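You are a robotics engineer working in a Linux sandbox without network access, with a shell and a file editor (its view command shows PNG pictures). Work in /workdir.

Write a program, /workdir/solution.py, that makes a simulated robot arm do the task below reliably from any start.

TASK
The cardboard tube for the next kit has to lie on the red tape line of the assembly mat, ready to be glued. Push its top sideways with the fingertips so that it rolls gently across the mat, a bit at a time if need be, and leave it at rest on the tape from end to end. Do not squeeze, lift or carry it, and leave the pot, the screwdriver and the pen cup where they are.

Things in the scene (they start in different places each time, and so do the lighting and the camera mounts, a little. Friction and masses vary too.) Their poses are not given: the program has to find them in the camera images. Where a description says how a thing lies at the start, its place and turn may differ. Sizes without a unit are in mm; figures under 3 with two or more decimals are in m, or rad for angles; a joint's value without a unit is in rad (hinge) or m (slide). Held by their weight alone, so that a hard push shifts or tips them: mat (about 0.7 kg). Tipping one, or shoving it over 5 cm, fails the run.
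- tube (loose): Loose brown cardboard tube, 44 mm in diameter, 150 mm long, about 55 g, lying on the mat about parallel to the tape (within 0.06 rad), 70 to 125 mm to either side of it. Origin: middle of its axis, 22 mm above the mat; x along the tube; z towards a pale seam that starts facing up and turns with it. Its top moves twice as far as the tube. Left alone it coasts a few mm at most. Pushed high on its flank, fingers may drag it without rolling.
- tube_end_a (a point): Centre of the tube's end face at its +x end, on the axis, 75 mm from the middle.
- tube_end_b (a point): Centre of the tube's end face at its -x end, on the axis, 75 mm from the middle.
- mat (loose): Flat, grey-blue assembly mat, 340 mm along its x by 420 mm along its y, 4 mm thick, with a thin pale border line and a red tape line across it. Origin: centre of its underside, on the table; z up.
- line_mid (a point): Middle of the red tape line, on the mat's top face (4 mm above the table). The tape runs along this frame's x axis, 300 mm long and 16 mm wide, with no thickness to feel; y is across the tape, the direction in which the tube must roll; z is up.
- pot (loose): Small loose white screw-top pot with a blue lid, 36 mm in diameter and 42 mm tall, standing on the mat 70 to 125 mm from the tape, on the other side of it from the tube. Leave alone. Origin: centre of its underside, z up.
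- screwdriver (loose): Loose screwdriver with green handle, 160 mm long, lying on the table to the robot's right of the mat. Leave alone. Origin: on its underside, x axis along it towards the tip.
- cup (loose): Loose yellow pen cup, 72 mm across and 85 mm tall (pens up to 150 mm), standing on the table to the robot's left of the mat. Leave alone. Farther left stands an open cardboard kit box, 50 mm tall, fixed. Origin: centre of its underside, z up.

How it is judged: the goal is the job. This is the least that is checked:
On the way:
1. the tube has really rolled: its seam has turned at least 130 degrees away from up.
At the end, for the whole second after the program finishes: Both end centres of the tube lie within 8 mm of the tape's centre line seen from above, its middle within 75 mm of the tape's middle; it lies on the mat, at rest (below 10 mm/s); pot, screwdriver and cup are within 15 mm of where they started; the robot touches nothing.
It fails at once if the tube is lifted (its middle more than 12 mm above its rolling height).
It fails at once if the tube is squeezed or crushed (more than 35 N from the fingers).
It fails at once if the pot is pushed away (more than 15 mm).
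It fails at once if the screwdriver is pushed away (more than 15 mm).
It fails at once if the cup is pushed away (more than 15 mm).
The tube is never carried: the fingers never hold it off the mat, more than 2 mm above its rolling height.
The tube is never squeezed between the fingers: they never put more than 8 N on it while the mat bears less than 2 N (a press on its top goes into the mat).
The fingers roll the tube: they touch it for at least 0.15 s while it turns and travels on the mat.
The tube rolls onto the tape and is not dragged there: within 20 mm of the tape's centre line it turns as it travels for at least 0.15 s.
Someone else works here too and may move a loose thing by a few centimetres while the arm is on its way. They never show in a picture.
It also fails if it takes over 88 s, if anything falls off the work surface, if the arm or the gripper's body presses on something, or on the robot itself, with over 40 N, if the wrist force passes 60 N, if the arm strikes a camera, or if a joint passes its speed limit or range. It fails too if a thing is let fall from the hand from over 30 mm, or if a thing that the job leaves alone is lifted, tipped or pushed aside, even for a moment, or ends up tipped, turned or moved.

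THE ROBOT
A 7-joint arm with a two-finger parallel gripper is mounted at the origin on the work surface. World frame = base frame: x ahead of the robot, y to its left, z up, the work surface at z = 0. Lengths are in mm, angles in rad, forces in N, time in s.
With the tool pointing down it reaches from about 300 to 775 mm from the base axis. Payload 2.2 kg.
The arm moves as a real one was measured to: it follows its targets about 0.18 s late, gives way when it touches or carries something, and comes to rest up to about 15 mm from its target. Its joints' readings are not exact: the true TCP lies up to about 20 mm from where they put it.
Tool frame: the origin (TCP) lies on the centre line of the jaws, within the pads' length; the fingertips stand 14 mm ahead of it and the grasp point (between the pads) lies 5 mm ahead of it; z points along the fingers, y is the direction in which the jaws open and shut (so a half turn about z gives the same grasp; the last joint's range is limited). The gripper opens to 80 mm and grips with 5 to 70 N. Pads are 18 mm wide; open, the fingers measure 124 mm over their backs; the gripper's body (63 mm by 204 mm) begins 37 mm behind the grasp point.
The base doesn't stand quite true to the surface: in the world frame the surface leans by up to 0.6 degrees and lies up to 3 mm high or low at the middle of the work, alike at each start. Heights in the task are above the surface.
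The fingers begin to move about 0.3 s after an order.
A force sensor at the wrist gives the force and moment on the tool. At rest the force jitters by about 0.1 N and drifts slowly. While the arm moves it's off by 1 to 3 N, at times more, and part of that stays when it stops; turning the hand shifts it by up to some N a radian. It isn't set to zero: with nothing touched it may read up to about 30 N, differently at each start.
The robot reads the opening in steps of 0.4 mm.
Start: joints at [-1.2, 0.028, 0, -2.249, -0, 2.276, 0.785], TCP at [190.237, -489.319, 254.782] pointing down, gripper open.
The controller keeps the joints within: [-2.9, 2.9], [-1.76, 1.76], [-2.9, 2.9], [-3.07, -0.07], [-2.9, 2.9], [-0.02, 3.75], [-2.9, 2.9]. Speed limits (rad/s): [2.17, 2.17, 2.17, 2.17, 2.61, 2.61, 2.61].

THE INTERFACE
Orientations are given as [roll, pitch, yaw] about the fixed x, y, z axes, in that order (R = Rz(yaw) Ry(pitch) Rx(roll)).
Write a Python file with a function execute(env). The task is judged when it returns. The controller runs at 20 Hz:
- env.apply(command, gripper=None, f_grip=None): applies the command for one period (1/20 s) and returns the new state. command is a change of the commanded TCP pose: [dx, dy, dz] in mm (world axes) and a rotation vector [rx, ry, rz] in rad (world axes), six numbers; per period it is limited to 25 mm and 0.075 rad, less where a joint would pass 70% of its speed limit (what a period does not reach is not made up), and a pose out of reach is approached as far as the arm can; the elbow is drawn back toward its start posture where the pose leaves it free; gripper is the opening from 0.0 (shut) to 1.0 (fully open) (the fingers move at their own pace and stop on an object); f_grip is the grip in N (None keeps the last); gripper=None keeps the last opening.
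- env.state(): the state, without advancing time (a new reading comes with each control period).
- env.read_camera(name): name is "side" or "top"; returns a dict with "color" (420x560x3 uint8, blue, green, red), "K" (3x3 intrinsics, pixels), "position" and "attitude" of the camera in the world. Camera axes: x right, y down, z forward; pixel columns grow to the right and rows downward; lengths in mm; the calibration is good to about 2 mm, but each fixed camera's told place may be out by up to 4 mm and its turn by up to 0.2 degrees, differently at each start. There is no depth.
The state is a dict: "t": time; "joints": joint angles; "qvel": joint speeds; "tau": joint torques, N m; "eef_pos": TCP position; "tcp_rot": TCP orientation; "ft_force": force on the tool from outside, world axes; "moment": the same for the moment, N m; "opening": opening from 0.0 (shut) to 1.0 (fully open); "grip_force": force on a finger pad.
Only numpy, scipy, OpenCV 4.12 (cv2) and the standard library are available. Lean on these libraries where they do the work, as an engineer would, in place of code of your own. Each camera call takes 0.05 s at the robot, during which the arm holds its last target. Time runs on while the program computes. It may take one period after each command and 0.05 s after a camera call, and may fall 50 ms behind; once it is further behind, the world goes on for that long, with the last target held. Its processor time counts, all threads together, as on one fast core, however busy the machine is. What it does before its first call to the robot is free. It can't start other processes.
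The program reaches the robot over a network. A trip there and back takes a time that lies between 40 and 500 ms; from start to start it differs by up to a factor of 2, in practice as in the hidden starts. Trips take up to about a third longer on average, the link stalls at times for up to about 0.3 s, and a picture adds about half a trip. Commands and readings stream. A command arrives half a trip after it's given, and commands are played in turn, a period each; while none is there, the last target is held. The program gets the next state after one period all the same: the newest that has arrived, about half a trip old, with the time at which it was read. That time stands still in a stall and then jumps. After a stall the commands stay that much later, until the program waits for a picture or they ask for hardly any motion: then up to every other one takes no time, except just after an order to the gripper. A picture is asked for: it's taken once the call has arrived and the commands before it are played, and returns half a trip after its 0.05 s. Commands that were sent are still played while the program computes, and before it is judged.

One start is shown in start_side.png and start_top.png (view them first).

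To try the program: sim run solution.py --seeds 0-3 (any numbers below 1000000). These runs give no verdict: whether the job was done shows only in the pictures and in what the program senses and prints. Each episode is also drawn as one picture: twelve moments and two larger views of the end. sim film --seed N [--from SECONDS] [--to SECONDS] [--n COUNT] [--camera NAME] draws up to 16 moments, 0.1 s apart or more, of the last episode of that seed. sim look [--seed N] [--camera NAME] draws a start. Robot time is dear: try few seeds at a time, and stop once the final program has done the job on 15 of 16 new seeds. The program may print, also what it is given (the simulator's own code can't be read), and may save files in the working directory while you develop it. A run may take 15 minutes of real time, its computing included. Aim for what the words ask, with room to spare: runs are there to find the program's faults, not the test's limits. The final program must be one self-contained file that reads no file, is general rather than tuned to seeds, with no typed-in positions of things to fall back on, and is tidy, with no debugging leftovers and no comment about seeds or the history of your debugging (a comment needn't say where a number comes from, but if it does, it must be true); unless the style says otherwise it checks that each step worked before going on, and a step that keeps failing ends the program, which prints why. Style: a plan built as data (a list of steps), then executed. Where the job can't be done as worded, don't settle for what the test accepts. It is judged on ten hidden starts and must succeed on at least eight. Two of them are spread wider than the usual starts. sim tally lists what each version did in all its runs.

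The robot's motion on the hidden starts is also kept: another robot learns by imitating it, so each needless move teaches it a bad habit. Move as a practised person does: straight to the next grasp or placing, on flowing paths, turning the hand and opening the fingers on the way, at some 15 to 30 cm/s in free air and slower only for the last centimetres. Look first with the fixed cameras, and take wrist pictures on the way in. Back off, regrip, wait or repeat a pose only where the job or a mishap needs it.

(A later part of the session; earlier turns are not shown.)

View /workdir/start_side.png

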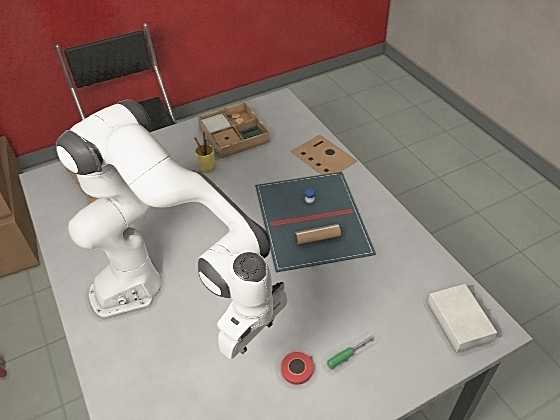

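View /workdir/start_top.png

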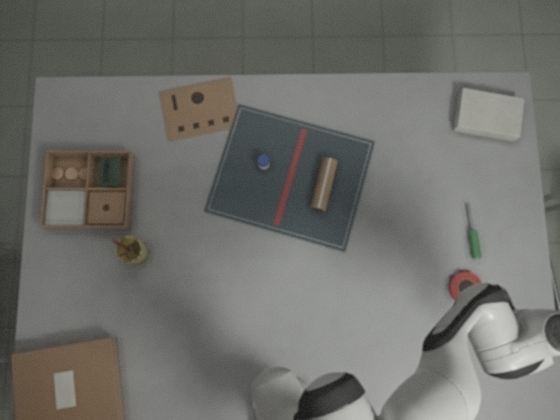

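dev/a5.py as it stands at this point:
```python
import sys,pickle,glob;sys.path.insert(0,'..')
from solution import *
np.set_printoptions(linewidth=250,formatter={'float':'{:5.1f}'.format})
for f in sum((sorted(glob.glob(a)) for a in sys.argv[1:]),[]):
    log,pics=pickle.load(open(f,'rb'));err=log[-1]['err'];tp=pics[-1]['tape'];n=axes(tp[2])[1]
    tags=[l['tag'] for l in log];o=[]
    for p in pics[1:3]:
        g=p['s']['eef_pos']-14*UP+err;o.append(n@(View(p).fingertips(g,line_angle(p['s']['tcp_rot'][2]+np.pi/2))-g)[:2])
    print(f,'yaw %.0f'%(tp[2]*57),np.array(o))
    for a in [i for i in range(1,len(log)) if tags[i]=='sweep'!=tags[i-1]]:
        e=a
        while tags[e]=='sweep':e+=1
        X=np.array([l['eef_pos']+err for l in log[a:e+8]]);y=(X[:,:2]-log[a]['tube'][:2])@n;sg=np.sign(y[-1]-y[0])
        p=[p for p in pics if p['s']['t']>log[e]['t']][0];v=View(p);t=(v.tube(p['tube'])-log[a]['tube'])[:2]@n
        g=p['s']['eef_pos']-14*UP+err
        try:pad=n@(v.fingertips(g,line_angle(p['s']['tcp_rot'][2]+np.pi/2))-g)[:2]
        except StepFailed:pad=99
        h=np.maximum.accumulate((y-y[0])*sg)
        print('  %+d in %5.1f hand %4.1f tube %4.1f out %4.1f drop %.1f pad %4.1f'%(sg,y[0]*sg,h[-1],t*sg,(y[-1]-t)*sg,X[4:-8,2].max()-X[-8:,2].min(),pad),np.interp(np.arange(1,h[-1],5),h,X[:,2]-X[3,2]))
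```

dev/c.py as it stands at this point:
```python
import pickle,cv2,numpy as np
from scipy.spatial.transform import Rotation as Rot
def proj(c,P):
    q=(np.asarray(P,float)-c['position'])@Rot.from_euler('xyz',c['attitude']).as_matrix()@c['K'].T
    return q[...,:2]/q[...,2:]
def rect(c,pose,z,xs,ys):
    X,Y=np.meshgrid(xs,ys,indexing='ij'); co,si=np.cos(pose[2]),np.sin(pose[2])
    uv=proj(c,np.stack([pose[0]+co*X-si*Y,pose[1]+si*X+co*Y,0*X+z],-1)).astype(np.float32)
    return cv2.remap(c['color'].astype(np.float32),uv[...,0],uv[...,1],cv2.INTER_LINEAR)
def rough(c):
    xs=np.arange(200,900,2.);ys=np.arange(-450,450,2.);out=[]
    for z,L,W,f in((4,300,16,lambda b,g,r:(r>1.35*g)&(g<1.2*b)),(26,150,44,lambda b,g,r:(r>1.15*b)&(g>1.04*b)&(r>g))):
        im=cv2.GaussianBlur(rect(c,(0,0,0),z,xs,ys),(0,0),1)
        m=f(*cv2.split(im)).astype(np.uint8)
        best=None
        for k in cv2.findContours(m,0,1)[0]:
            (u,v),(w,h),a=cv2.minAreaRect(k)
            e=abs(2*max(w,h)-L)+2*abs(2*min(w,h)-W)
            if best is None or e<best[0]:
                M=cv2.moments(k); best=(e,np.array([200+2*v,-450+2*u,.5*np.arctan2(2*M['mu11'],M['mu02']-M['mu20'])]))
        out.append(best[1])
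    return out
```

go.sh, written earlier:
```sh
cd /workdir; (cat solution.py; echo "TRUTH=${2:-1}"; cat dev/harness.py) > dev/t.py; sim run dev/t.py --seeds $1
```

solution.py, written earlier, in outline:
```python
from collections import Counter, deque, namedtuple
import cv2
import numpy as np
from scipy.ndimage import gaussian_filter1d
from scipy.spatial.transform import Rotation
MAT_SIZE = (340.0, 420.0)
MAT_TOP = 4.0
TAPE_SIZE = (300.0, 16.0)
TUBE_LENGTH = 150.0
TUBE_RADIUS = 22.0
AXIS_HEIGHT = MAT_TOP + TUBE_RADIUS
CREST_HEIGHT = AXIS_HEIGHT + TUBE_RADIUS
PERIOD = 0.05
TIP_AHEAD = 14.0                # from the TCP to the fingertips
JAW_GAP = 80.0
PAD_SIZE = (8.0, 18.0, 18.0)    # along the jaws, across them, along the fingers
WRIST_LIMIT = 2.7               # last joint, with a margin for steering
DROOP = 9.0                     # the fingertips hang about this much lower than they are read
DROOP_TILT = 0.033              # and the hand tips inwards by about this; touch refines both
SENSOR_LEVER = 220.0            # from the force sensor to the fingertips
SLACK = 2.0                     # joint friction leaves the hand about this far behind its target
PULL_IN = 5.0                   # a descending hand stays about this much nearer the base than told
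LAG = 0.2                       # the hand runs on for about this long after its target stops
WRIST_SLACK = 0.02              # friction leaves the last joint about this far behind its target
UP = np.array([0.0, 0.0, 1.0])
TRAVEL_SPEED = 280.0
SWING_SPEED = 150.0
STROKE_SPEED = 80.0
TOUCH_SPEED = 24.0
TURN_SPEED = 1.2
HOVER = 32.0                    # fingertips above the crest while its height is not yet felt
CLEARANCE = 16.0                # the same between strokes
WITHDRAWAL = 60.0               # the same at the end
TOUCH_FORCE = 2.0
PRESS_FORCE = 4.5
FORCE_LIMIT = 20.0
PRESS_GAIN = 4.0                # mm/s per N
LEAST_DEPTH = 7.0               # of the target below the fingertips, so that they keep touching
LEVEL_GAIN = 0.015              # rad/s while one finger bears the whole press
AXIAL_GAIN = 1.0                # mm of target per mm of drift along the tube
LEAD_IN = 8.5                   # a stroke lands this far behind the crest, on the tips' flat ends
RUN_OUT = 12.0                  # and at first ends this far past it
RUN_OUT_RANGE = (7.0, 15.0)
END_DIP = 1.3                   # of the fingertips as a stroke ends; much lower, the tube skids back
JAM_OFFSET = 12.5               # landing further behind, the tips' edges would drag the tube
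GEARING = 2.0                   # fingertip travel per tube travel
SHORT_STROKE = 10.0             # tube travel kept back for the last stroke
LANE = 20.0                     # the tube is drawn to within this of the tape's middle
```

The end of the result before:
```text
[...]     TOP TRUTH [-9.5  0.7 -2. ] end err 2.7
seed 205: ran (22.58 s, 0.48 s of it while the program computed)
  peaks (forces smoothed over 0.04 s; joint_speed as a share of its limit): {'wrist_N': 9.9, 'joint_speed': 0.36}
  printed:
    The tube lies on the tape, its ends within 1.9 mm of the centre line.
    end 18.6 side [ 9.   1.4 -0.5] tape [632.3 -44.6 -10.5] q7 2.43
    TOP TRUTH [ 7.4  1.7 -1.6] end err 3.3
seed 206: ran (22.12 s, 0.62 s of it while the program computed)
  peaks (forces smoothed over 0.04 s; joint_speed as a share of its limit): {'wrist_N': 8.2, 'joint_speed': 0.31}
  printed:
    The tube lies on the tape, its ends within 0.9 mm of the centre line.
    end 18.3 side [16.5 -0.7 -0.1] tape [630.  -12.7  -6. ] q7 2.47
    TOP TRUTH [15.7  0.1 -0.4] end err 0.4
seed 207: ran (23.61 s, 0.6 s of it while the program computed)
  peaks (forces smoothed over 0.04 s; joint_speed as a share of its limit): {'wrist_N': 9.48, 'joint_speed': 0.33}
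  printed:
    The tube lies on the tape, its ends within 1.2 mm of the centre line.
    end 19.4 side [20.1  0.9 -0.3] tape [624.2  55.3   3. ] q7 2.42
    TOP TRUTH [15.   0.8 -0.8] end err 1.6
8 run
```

```bash
cd /workdir; bash dev/go.sh 208-215 > dev/v2.txt; grep -v -E 'drawn|land off|log |printed' dev/v2.txt; sim run solution.py --seeds 216; cd dev; python3 a5.py 'r_*.pkl' > v3.txt; awk '/^r_/{if(n)printf "%d ",n;n=0;next}{n++}END{print n}' v3.txt; awk '/drop/{print $11,$7/$5}' v3.txt | sort -n | tail -5;  awk '/drop/{print $7/$5,$5}' v3.txt | sort -n | sed -n '1,3p;$p'
cat > pot.py <<'E'
import sys,pickle,glob;sys.path.insert(0,'..')
from solution import *
for f in sorted(glob.glob('r_*.pkl')):
    log,pics=pickle.load(open(f,'rb'));o=[];tp=[]
    for p in(pics[0],pics[-1]):
        b,g,r=cv2.split(cv2.GaussianBlur(p['color'].astype(np.float32),(0,0),1));c=[]
        for m in((b>1.4*r)&(b>1.3*g)&(b>60),(g>1.35*r)&(g>1.3*b)&(g>50),(g>1.55*b)&(r<1.2*g)&(r>.95*g)&(g>50)):
            c.append(np.argwhere(m).mean(0) if m.sum()>10 else [np.nan]*2)
        o.append(c);tp.append(View(p).tape(pics[-1]['tape']))
    print(f,'pot/screwdriver/cup mm',(np.linalg.norm(np.subtract(*o),axis=1)*2.8).round(1),'mat %.1f'%np.linalg.norm((tp[0]-tp[1])[:2]),'tube start->hover',(relative(pics[2]['tube'],pics[2]['tape'])-relative(pics[1]['tube'],pics[1]['tape']))[:2].round())
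E
python3 pot.py; cd ..; sim tally | tail -12; md5sum solution.py
```

```text
seed 208: ran (25.42 s, 0.77 s of it while the program computed)
  peaks (forces smoothed over 0.04 s; joint_speed as a share of its limit): {'wrist_N': 9.63, 'joint_speed': 0.3}
    The tube lies on the tape, its ends within 1.3 mm of the centre line.
    end 21.5 side [0.1 1.2 0.1] tape [627.6  56.9   1.8] q7 2.44
    TOP TRUTH [-1.4  2.1 -0. ] end err 2.1
seed 209: ran (26.26 s, 0.69 s of it while the program computed)
  peaks (forces smoothed over 0.04 s; joint_speed as a share of its limit): {'wrist_N': 6.72, 'joint_speed': 0.31}
    The tube lies on the tape, its ends within 2.2 mm of the centre line.
    end 22.1 side [-20.4  -0.7   1.5] tape [633.2  64.9 -16.8] q7 -0.35
    TOP TRUTH [-20.8  -0.9   1.8] end err 2.7
seed 210: ran (25.26 s, 0.73 s of it while the program computed)
  peaks (forces smoothed over 0.04 s; joint_speed as a share of its limit): {'wrist_N': 11.07, 'joint_speed': 0.3}
    The tube lies on the tape, its ends within 2.5 mm of the centre line.
    end 21.3 side [28.8 -1.2  1.3] tape [532.7 -38.    4.3] q7 2.23
    TOP TRUTH [23.6 -1.9 -0.5] end err 2.4
seed 211: ran (32.07 s, 0.72 s of it while the program computed)
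  peaks (forces smoothed over 0.04 s; joint_speed as a share of its limit): {'wrist_N': 11.87, 'joint_speed': 0.45}
    The tube lies on the tape, its ends within 2.7 mm of the centre line.
    end 28.4 side [28.7  2.1 -0.6] tape [471.9 -53.6 -12.7] q7 2.44
    TOP TRUTH [28.2  1.5 -1.1] end err 2.6
seed 212: ran (28.95 s, 0.79 s of it while the program computed)
  peaks (forces smoothed over 0.04 s; joint_speed as a share of its limit): {'wrist_N': 10.45, 'joint_speed': 0.32}
    Trying 'find the tape and the tube' again: no bar of 150 by 44 mm is to be seen.
    Trying 'check that the tube lies on the tape' again: an end of the tube lies 4.0 mm off the centre line.
    The tube lies on the tape, its ends within 2.4 mm of the centre line.
    end 25.1 side [0.7 0.8 1.6] tape [525.2  26.8  10.1] q7 2.27
    TOP TRUTH [-2.8  3.7  1.3] end err 5.0
seed 213: ran (28.59 s, 0.72 s of it while the program computed)
  peaks (forces smoothed over 0.04 s; joint_speed as a share of its limit): {'wrist_N': 10.26, 'joint_speed': 0.41}
    The tube lies on the tape, its ends within 1.4 mm of the centre line.
    end 24.7 side [12.2  0.4 -1. ] tape [543.6 -41.5  -3.4] q7 2.32
    TOP TRUTH [ 9.3  0.9 -1.7] end err 2.6
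seed 214: ran (19.36 s, 0.47 s of it while the program computed)
  peaks (forces smoothed over 0.04 s; joint_speed as a share of its limit): {'wrist_N': 10.45, 'joint_speed': 0.25}
    Trying 'roll the tube onto the tape' again: the tube did not follow the fingertips.
    The tube lies on the tape, its ends within 1.0 mm of the centre line.
    end 15.5 side [ 5.8 -0.7 -0.3] tape [589.1 -96.9  14.2] q7 1.93
    TOP TRUTH [-0.   0.5 -0.8] end err 1.2
seed 215: ran (21.37 s, 0.9 s of it while the program computed)
  peaks (forces smoothed over 0.04 s; joint_speed as a share of its limit): {'wrist_N': 7.73, 'joint_speed': 0.29}
    Trying 'roll the tube onto the tape' again: the tube is not to be seen.
    Trying 'roll the tube onto the tape' again: the tube is not to be seen.
    Trying 'roll the tube onto the tape' again: the tube is not to be seen.
    Trying 'roll the tube onto the tape' again: the tube is not to be seen.
    Stopped at 'roll the tube onto the tape': the tube is not to be seen.
    end 17.6 side [19.1 74.4  0.7] tape [ 601.5 -107.7   12.4] q7 2.09
    TOP TRUTH [12.7 71.3  0.2] end err 71.5
8 run
seed 216: ran (23.07 s, 0.62 s of it while the program computed)
  peaks (forces smoothed over 0.04 s; joint_speed as a share of its limit): {'wrist_N': 9.79, 'joint_speed': 0.29}
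  printed:
    The tube lies on the tape, its ends within 3.4 mm of the centre line.
seed 216 drawn, picture: /workdir/pics/film_72_216.png
1 run
7 7 6 5 6 5 4 5 6 5 7 6 5 4 6
1.7 0.454301
1.8 0.482679
1.9 0.439583
3.1 0.381418
19.4 1.45564
0.381418 40.9
0.388732 35.5
0.396285 32.3
1.45564 41.7
r_471_-53.pkl pot/screwdriver/cup mm [0.3 7.1 2.6] mat 0.4 tube start->hover [ 0. -0.]
version 5, dev/t.py: 5 runs, on seeds 3-7; peak wrist force 13 N, highest fall 0 mm, largest shift of a thing to be left alone 0 mm
version 6, dev/t.py: 6 runs, on seeds 8-13; peak wrist force 22 N, highest fall 0 mm, largest shift of a thing to be left alone 2 mm
version 7, dev/t.py: 6 runs, on seeds 8-11,14-15; peak wrist force 12 N, highest fall 0 mm, largest shift of a thing to be left alone 0 mm
version 8, dev/t.py: 6 runs, on seeds 15-20; peak wrist force 11 N, highest fall 0 mm, largest shift of a thing to be left alone 0 mm
version 9, dev/t.py: 2 runs, on seeds 18-19; peak wrist force 10 N, highest fall 0 mm, largest shift of a thing to be left alone 0 mm
version 10, dev/t2.py: 3 runs, on seeds 21-23; peak wrist force 11 N, highest fall 0 mm, largest shift of a thing to be left alone 0 mm
version 11, dev/t2.py: 2 runs, on seeds 3,20; peak wrist force 9 N, highest fall 0 mm, largest shift of a thing to be left alone 0 mm
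version 12, dev/t.py: 1 runs, on seeds 22; peak wrist force 9 N, highest fall 0 mm, largest shift of a thing to be left alone 0 mm
version 13, dev/t.py: 8 runs, on seeds 100-107; peak wrist force 12 N, highest fall 0 mm, largest shift of a thing to be left alone 0 mm
version 14, dev/t.py: 2 runs, on seeds 100,104; peak wrist force 11 N, highest fall 0 mm, largest shift of a thing to be left alone 0 mm
version 15, dev/t.py: 16 runs, on seeds 200-215; peak wrist force 12 N, highest fall 0 mm, largest shift of a thing to be left alone 0 mm
version 16, solution.py as it stands: 1 runs, on seeds 216; peak wrist force 10 N, highest fall 0 mm, largest shift of a thing to be left alone 0 mm
96c02ca6d546e0464a0789070f94dd4e  solution.py
Traceback (most recent call last):
  File "/workdir/dev/pot.py", line 10, in <module>
    print(f,'pot/screwdriver/cup mm',(np.linalg.norm(np.subtract(*o),axis=1)*2.8).round(1),'mat %.1f'%np.linalg.norm((tp[0]-tp[1])[:2]),'tube start->hover',(relative(pics[2]['tube'],pics[2]['tape'])-relative(pics[1]['tube'],pics[1]['tape']))[:2].round())
                                                                                                                                                                                                       ~~~~~~~~^^^^^^^^^^^^^^^^^^^^^^^^^^^^^^^^^
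  File "/workdir/dev/../solution.py", line 99, in relative
    return np.r_[axes(frame[2]) @ (pose[:2] - frame[:2]), line_angle(pose[2] - frame[2])]
                                   ~~~~^^^^
TypeError: 'NoneType' object is not subscriptable
```

```bash
cd /workdir/dev; sed -n '/seed 214: /,$p' v2.txt | grep -E 'land|log'; grep 'log ' v2.txt; grep -A6 -E 'r_589|r_601_-107' v3.txt | cut -c1-130; cat > b.py <<'E'
import sys,pickle,glob;sys.path.insert(0,'..')
from solution import *
from c import proj
T=[]
for k,ids in(('525_2*',[0]),('601_-107',[1,2,3,4,5]),('589_-9*',[1,2,3,4])):
    log,pics=pickle.load(open(glob.glob(f'r_{k}.pkl')[0],'rb'))
    for i in ids:
        c=pics[i];v=View(c);tp=pics[-1]['tape'];u,w=proj(c,np.r_[tp[:2],40]).astype(int);sl=np.s_[w-62:w+62,u-62:u+62]
        if c['tube'] is not None:print(k,i,v.fit([v.outline(v.brown,TUBE_SHAPE,c['tube'],12.)],c['tube'],63,.36,9.),c['tube'])
        T+=[cv2.resize(c['color'][sl],None,fx=4,fy=4),cv2.resize(cv2.cvtColor(np.clip(v.brown[sl]*600+60,0,255).astype(np.uint8),8),None,fx=4,fy=4)]
cv2.imwrite('a.png',np.vstack([np.hstack(T[i:i+4]) for i in range(0,len(T),4)]))
E
python3 b.py
```

View /workdir/dev/a.png

```text
      5.2 land off 1.7 dz 0.0 err [  2.1  22.  -10.7] lvl 1.9 tube [  1.2 -98.6  -3.5]
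      7.7 land off -7.4 dz -0.3 err [  2.1  22.  -10.4] lvl 2.3 tube [  6.1 -89.8  -0.5]
      10.7 land off -10.1 dz -0.5 err [ 3.1 18.1 -9.9] lvl 1.9 tube [  9.6 -29.2  -1. ]
      13.4 land off -2.5 dz -0.1 err [ 3.1 18.1 -9.8] lvl 1.9 tube [ 7.  -9.2 -0.2]
    log 589_-96
    log 601_-107
    log 627_56
    log 633_64
    log 532_-37
    log 471_-53
    log 525_26
    log 543_-41
    log 589_-96
    log 601_-107
r_589_-96.pkl yaw 14 [ -2.1   3.8]
  +1 in  -2.3 hand 18.3 tube  7.7 out  8.2 drop 0.2 pad  0.9 [  0.0  -0.2  -0.1   0.0]
  +1 in -11.6 hand 41.7 tube 60.7 out -30.6 drop 19.4 pad  1.2 [ -0.0  -0.3  -1.5  -4.3  -7.8 -11.6 -15.3 -18.2 -19.2]
  +1 in -10.4 hand 35.7 tube 20.4 out  4.9 drop 0.2 pad  1.5 [ -0.1  -0.2   0.1   0.5   0.5   0.5   0.5]
  +1 in  -2.7 hand 16.5 tube  8.3 out  5.5 drop 0.1 pad -2.8 [ -0.2  -0.3  -0.1  -0.0]
r_601_-107.pkl yaw 12 [ -0.7  -4.5]
r_601_-108.pkl yaw 3 [  0.4   2.2]
  -1 in  -7.3 hand 36.6 tube 18.0 out 11.3 drop 0.1 pad  0.3 [ -0.0  -0.1   0.0   0.2   0.2   0.3   0.3   0.1]
  -1 in  -8.9 hand 45.2 tube 23.0 out 13.2 drop 1.0 pad -2.8 [  0.1   0.2   0.4   0.4   0.4   0.4   0.4   0.2  -0.1]
  -1 in  -8.7 hand 45.8 tube 21.7 out 15.4 drop 1.4 pad -2.5 [  0.0   0.1   0.2   0.2   0.2   0.2   0.1  -0.1  -0.5]
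  -1 in  -7.3 hand 40.0 tube 19.2 out 13.5 drop 0.7 pad -2.2 [ -0.0   0.0  -0.0  -0.0  -0.0  -0.0  -0.1  -0.4]
  -1 in  -6.3 hand 25.8 tube 11.7 out  7.8 drop 0.1 pad -8.1 [  0.0   0.1   0.1   0.2   0.1]
601_-107 1 (array([ 5.94190789e+02, -2.96023701e+01,  2.72534982e-01]), np.float32(0.066937074)) [ 5.83174789e+02 -4.22023701e+01  2.21654982e-01]
601_-107 2 (array([ 5.95446744e+02, -3.21739086e+01,  2.89750982e-01]), np.float32(0.0555262)) [ 5.89182744e+02 -3.30379086e+01  2.25430982e-01]
601_-107 3 (array([ 5.95158744e+02, -2.85019086e+01,  2.54230982e-01]), np.float32(0.07036839)) [ 5.89182744e+02 -3.30379086e+01  2.25430982e-01]
601_-107 4 (array([ 5.98338684e+02, -3.16806947e+01,  2.86950982e-01]), np.float32(0.05528975)) [ 5.94594684e+02 -3.24006947e+01  2.19750982e-01]
601_-107 5 (array([ 5.97690684e+02, -2.78646947e+01,  2.31270982e-01]), np.float32(0.07117628)) [ 5.94594684e+02 -3.24006947e+01  2.19750982e-01]
589_-9* 1 (array([ 6.15859083e+02, -1.92080091e+02,  1.95454576e-01]), np.float32(0.127702)) [ 6.04843083e+02 -2.07056091e+02  1.95454576e-01]
589_-9* 2 (array([ 6.17385171e+02, -1.98295971e+02,  1.82078576e-01]), np.float32(0.12047713)) [ 6.14361171e+02 -1.92031971e+02  2.03198576e-01]
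589_-9* 3 (array([ 6.20103971e+02, -1.84040108e+02,  2.38464341e-01]), np.float32(0.14218758)) [ 6.11823971e+02 -1.81880108e+02  2.49984341e-01]
589_-9* 4 (array([ 6.00423934e+02, -1.27568613e+02,  2.19904341e-01]), np.float32(0.06636137)) [ 6.11583934e+02 -1.61408613e+02  2.48704341e-01]
```

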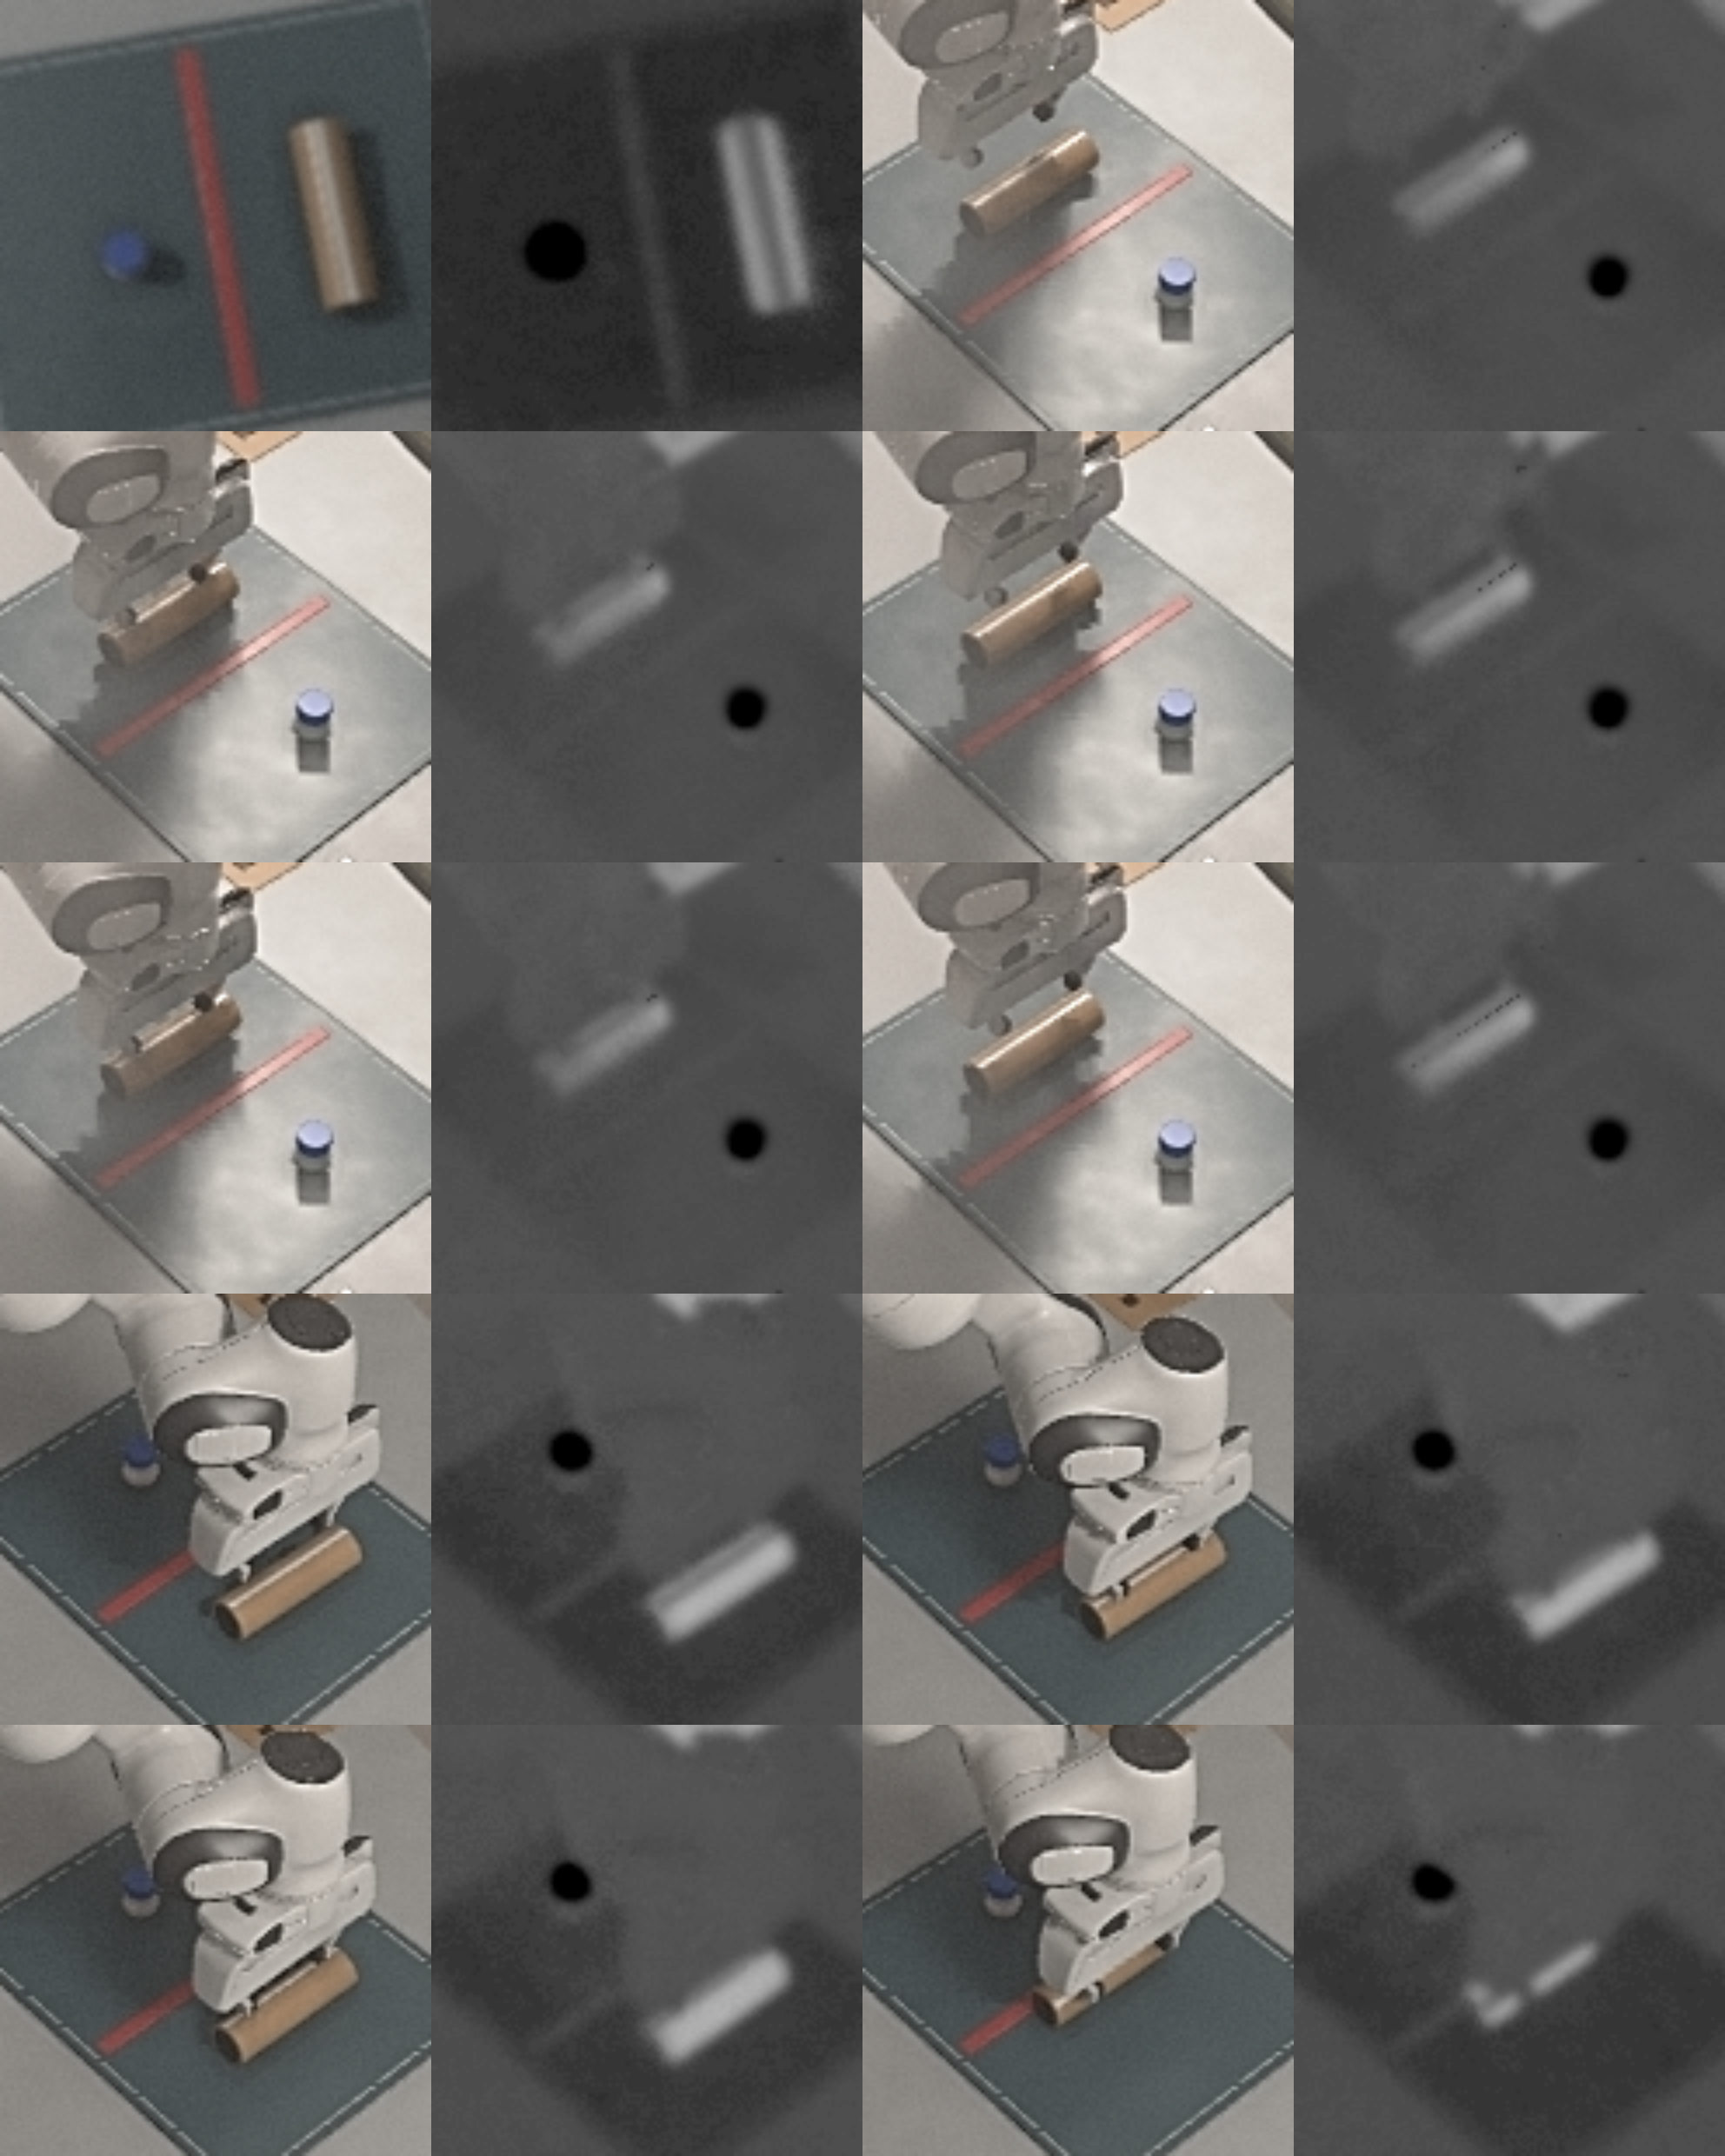

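```bash
cd /workdir/dev; cat > ds2.py <<'E'
import sys,pickle,glob;sys.path.insert(0,'..')
from solution import *
D=[]
for f in sorted(glob.glob('r_*.pkl')+glob.glob('old[4-8]/r_*.pkl')):
    log,pics=pickle.load(open(f,'rb'));tp=pics[-1]['tape'];n=axes(tp[2])[1];tags=[l['tag'] for l in log];o=[];sp=[p for p in pics if p['name']=='side']
    A=[i for i in range(1,len(log)) if tags[i]=='sweep'!=tags[i-1]]
    if not A or log[A[0]]['t']>8:continue
    err=log[A[0]]['err']
    for a in A:
        e=a
        while tags[e]=='sweep':e+=1
        X=np.array([l['eef_pos']+err for l in log[a:e+8]]);y=X[:,:2]@n;sg=np.sign(y[-1]-y[0])
        p=[p for p in pics if p['s']['t']>log[e]['t']][0];t=View(p).tube(p['tube'])[:2]@n;d=X[4:-8,2].max()-X[-8:,2].min()
        if .15<d<3.5:o.append(sg*(7.7+np.sqrt(44*d-d*d))-(y[-1]-t))
    if o:D.append((f,sp[:2],err+np.r_[n*np.median(o),0],n,(sp[1]['tape']-sp[0]['tape'])[:2]@n))
pickle.dump(D,open('ds2.pkl','wb'));print(len(D))
E
python3 ds2.py; cat > ev4.py <<'E'
import sys,pickle,glob;sys.path.insert(0,'..')
from solution import *
np.set_printoptions(linewidth=250,formatter={'float':'{:3.0f}'.format})
R={};D=pickle.load(open('ds2.pkl','rb'));SL=[]
for f,sp,err,n,ds in D:
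  for i,p in enumerate(sp):
    v=View(p);g=p['s']['eef_pos']-14*UP+err;h=line_angle(p['s']['tcp_rot'][2]+np.pi/2);pose=np.r_[g[:2],h]
    s=g-v.position;sl=axes(h)@s[:2]/-s[2];SL.append(sl[1]*100)
    dark=np.minimum(v.light,np.float32(np.log(.8*cv2.cvtColor(p['color'],6).mean()+10)))
    for mn,M in(('sq',v.black),('row',cv2.morphologyEx(dark,cv2.MORPH_BLACKHAT,np.ones((1,7),np.uint8)))):
      for c in(-99,24,28,32):
        pad=box(8,18,0,18);fl=pad[:,:2]+pad[:,2:]*sl;fl[:,1]=np.minimum(fl[:,1],65*sl[1]-c);pad=np.c_[fl,np.full(8,g[2])]
        cues=[v.outline(M,pad+[sd*44,0,0],pose,3.) for sd in(1,-1)]
        for neg in(0,1):
            cs=cues+([v.outline(M,pad+[sd*20,0,0],pose,3.,-1) for sd in(1,-1)] if neg else [])
            q,st=v.fit(cs,pose,27,0);R.setdefault((mn,c,neg,i),[]).append([(q-pose)[:2]@n,(q-pose)[:2]@axes(h)[0],st])
print([d[0] for d in D].index('r_589_-96.pkl'));print(' '*62,np.array(SL[::2]))
e=np.array([d[2][:2]@d[3]-d[4] for d in D]);print('top-frame err %.1f %.1f'%(e.mean(),e.std()),e)
for k,e in sorted(R.items(),key=lambda k:k[0][3]):e=np.array(e);print('%20s %4.1f sd %4.1f max %4.1f xmax %2.0f st %.2f'%(k,e[:,0].mean(),e[:,0].std(),abs(e[:,0]).max(),abs(e[:,1]).max(),e[:,2].min()),e[:,0])
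E
python3 ev4.py
```

```text
37
28
                                                               [ 95  85 108  84  85  79 105 106 109  99  77  86  87  74 102  70  83  94  82  74 102  94  96  73  71  79  96 106  58  82  99  81  98  75  81  99  91]
top-frame err 4.8 4.8 [  2   8   1   7   2   7   8   6   4   4   6   6   3  16   1   2  12  -6  10  10  -1  -4  -2   8   4   4   9  -3   9   9  -0   8  10   8  10   5  -1]
   ('sq', -99, 0, 0)  1.0 sd  3.2 max  7.6 xmax  3 st 0.13 [  3  -1   5   3   1   1   8   2   5   3   1   2   3  -1   1  -5   3   6   1  -6   2   4   0   1  -1  -1  -3   1  -5  -1   5  -3   2  -7   3   2   1]
   ('sq', -99, 1, 0)  1.5 sd  2.5 max  7.8 xmax 32 st 0.04 [  3  -1   3   3   2   2   8   1   5   3   1   2   3  -1   1   1   3   6   6  -5   2   4   0   1  -1   0  -1   1  -1  -0   5  -3   2  -2   2   2   2]
    ('sq', 24, 0, 0)  0.9 sd  3.3 max  7.6 xmax  3 st 0.15 [  3  -1   5   3   1   1   8   2   5   3   1   2   3  -1   1  -5   3   6   1  -6   2   4   0   1  -1  -1  -3   1  -7  -1   5  -3   2  -7   3   2   1]
    ('sq', 24, 1, 0)  1.5 sd  2.5 max  7.8 xmax 32 st 0.05 [  3  -1   3   3   2   2   8   1   5   3   1   2   3  -1   1   1   3   6   6  -5   2   4   0   1  -1   0  -1   1  -1  -0   5  -3   2  -2   2   2   2]
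    ('sq', 28, 0, 0)  1.2 sd  2.8 max  7.6 xmax  3 st 0.15 [  3  -1   5   3   1   1   8   2   5   3  -0   2   3  -0   1  -1   3   6   1  -3   2   4   0   1  -1  -1  -3   1  -4  -1   5  -3   2  -5   3   2   1]
    ('sq', 28, 1, 0)  1.6 sd  2.4 max  7.8 xmax 32 st 0.09 [  3  -1   3   3   2   2   8   1   5   3   1   2   3  -1   1   0   3   6   6  -2   2   4   0   1  -1   0  -1   1  -1  -0   5  -3   2  -3   2   2   2]
    ('sq', 32, 0, 0)  2.1 sd  2.0 max  7.6 xmax  3 st 0.15 [  3  -0   5   3   1   2   8   2   5   3   3   2   3   1   1   2   3   6   4   2   2   4   0   2   0   1  -3   1  -1   1   5  -1   2  -0   4   2   1]
    ('sq', 32, 1, 0)  2.1 sd  1.9 max  7.8 xmax 32 st 0.13 [  3  -0   3   3   2   3   8   1   5   3   3   2   3   1   1   2   3   6   4   2   2   4   0   2   1   2  -1   1  -1   1   5  -1   2  -1   4   2   2]
  ('row', -99, 0, 0)  0.9 sd  3.3 max  8.4 xmax  3 st 0.13 [  3  -1   4   3   1   1   8   1   5   3  -1   2   3  -1   1  -3   3   6   1  -5   2   4   0   1  -1  -1  -3   1  -8  -1   5  -3   2  -7   3   3   1]
  ('row', -99, 1, 0)  1.1 sd  3.1 max  7.8 xmax  3 st 0.12 [  3  -0   4   3   1   2   8   1   5   3   0   2   3  -1   1  -2   3   6   1  -4   2   4   1   1  -3   0  -1   1  -6  -1   5  -3   2  -7   2   3   2]
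   ('row', 24, 0, 0)  1.0 sd  3.2 max  7.8 xmax  3 st 0.15 [  3  -1   4   3   1   1   8   1   5   3  -1   2   3  -1   1  -3   3   6   1  -5   2   4   0   1  -1  -1  -3   1  -7  -1   5  -3   2  -7   3   3   1]
   ('row', 24, 1, 0)  1.1 sd  3.1 max  7.8 xmax  3 st 0.15 [  3  -0   4   3   1   2   8   1   5   3   0   2   3  -1   1  -2   3   6   1  -4   2   4   1   1  -3   0  -1   1  -7  -1   5  -3   2  -7   2   3   2]
   ('row', 28, 0, 0)  1.2 sd  2.8 max  7.8 xmax  3 st 0.15 [  3  -1   4   3   1   1   8   1   5   3  -0   2   3  -1   1  -1   3   6   1  -3   2   4   0   1  -1  -1  -3   1  -5  -1   5  -3   2  -5   3   3   1]
   ('row', 28, 1, 0)  1.3 sd  2.7 max  7.8 xmax  3 st 0.15 [  3  -0   4   3   1   2   8   1   5   3   1   2   3  -1   1  -1   3   6   1  -2   2   4   1   1  -1   0  -1   1  -4  -1   5  -3   2  -6   2   3   2]
   ('row', 32, 0, 0)  2.1 sd  2.1 max  7.8 xmax  3 st 0.15 [  3  -0   4   3   2   2   8   1   5   3   3   2   3   1   1   1   3   6   3   1   2   4   0   1   1   1  -3   1  -1   1   5  -1   2  -1   4   3   1]
   ('row', 32, 1, 0)  2.2 sd  2.0 max  7.8 xmax  4 st 0.15 [  3  -0   4   4   2   3   8   1   5   3   3   2   3   1   1   2   3   6   4   1   2   4   1   2   0   1  -1   1  -1   1   5  -1   2  -1   4   3   2]
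   ('sq', -99, 0, 1)  0.9 sd  1.9 max  5.8 xmax  2 st 0.23 [  1   1   3   1   0   1   2   2   3   1  -1  -2   0   0   2   1  -0   6  -0   2   3   3   0  -5  -3  -0   1   1   0   1   3   1   3   1  -1   1  -0]
   ('sq', -99, 1, 1)  1.1 sd  2.0 max  6.3 xmax  1 st 0.23 [  1   1   3  -0   1   2   1   2   2   1  -1  -2   1   1   4   1  -0   5   6   1   5   3  -1  -2  -3  -1   0   0   0   3   2   2   3   1  -3   1  -1]
    ('sq', 24, 0, 1)  0.8 sd  1.9 max  5.8 xmax  2 st 0.24 [  1   1   3   1   0   1   2   2   3   1  -1  -2   0   0   2   0  -0   6  -0   2   3   3   0  -5  -3  -0   1   1  -0   1   3   1   3   1  -1   1  -0]
    ('sq', 24, 1, 1)  1.1 sd  2.0 max  6.3 xmax  1 st 0.24 [  1   1   3  -0   1   2   1   2   2   1  -1  -2   1   1   4   1  -0   5   6   1   5   3  -1  -2  -2  -1   0   0   0   3   2   2   3   1  -3   1  -1]
    ('sq', 28, 0, 1)  0.9 sd  1.7 max  5.8 xmax  3 st 0.25 [  1   1   3   1   0   1   2   2   3   1  -1  -2   0   0   2   1  -0   6  -0   0   3   3   0  -2  -1   0   1   1  -3   1   3   1   3   0  -1   1  -0]
    ('sq', 28, 1, 1)  1.0 sd  2.0 max  6.3 xmax  3 st 0.27 [  1   1   3  -0   1   1   1   2   2   1  -1  -2   1   0   4   0  -0   5   6   1   5   3  -1  -1  -2  -0   0   0  -3   3   2   2   3   1  -3   1  -1]
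    ('sq', 32, 0, 1)  1.6 sd  1.5 max  5.8 xmax  1 st 0.30 [  1   0   3   3   1   2   2   2   3   1  -1  -2   1   1   2   3   1   6   5   2   3   3   0  -0   1   1   1   1  -0   2   3   1   3   1   1   1  -0]
    ('sq', 32, 1, 1)  1.1 sd  1.9 max  5.1 xmax  2 st 0.29 [  1  -3   3   2   0   3   1   2   2   1  -0  -2   1   2   4   2   1   5   5  -1   5   3  -1   0  -0   1   0   0  -0   2   2   1   3  -3  -0   1  -1]
  ('row', -99, 0, 1)  0.9 sd  1.8 max  6.0 xmax  1 st 0.19 [  1   1   3   1   1   1   2   1   2   1  -2  -3   0   1   2   2  -0   6  -1   2   3   3   1  -3  -3   0   0   1   0   2   3   2   3   1  -2   1  -0]
  ('row', -99, 1, 1)  0.9 sd  1.9 max  6.2 xmax  1 st 0.19 [  1   1   3   1   1   1   2   1   2   1  -1  -3   1   1   2   2  -1   6  -1   2   3   4   1  -2  -3  -0   0   0   0   2   3   2   3   1  -2   1  -1]
   ('row', 24, 0, 1)  0.8 sd  1.8 max  6.0 xmax  1 st 0.19 [  1   1   3   1   1   1   2   1   2   1  -2  -3   0   1   2  -1  -0   6  -1   2   3   3   1  -3  -3   0   0   1  -0   2   3   2   3   1  -2   1  -0]
   ('row', 24, 1, 1)  0.8 sd  1.9 max  6.2 xmax  1 st 0.19 [  1   1   3   1   1   1   2   1   2   1  -1  -3   1   1   2  -0  -1   6  -1   2   3   4   1  -2  -3  -0   0   0   0   2   3   2   3   1  -2   1  -1]
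   ('row', 28, 0, 1)  0.8 sd  1.8 max  6.0 xmax  3 st 0.19 [  1   1   3   1   1   1   2   1   2   1  -2  -3   0   1   2   1  -0   6  -1   0   3   3   1  -2  -1   1   0   1  -3   2   3   2   3   0  -2   1  -0]
   ('row', 28, 1, 1)  0.8 sd  1.9 max  6.2 xmax  3 st 0.19 [  1   1   3   1   1   1   2   1   2   1  -1  -3   1   0   2   1  -1   6  -1   1   3   4   1  -1  -2  -0   0   0  -3   2   3   2   3  -1  -2   1  -1]
   ('row', 32, 0, 1)  1.4 sd  1.5 max  6.0 xmax  1 st 0.23 [  1  -0   3   3   1   2   2   1   2   1  -1  -2   1   1   2   3   1   6   4   1   3   3   1  -0   1   1   0   1  -0   3   3   1   3   1   1   1  -0]
   ('row', 32, 1, 1)  1.3 sd  1.6 max  6.2 xmax  1 st 0.23 [  1   0   3   2   1   2   2   1   2   1  -1  -2   1   1   2   3   1   6   4  -0   3   4   1  -0  -0   2   0   0  -0   3   3   1   3  -1   1   1  -1]
```

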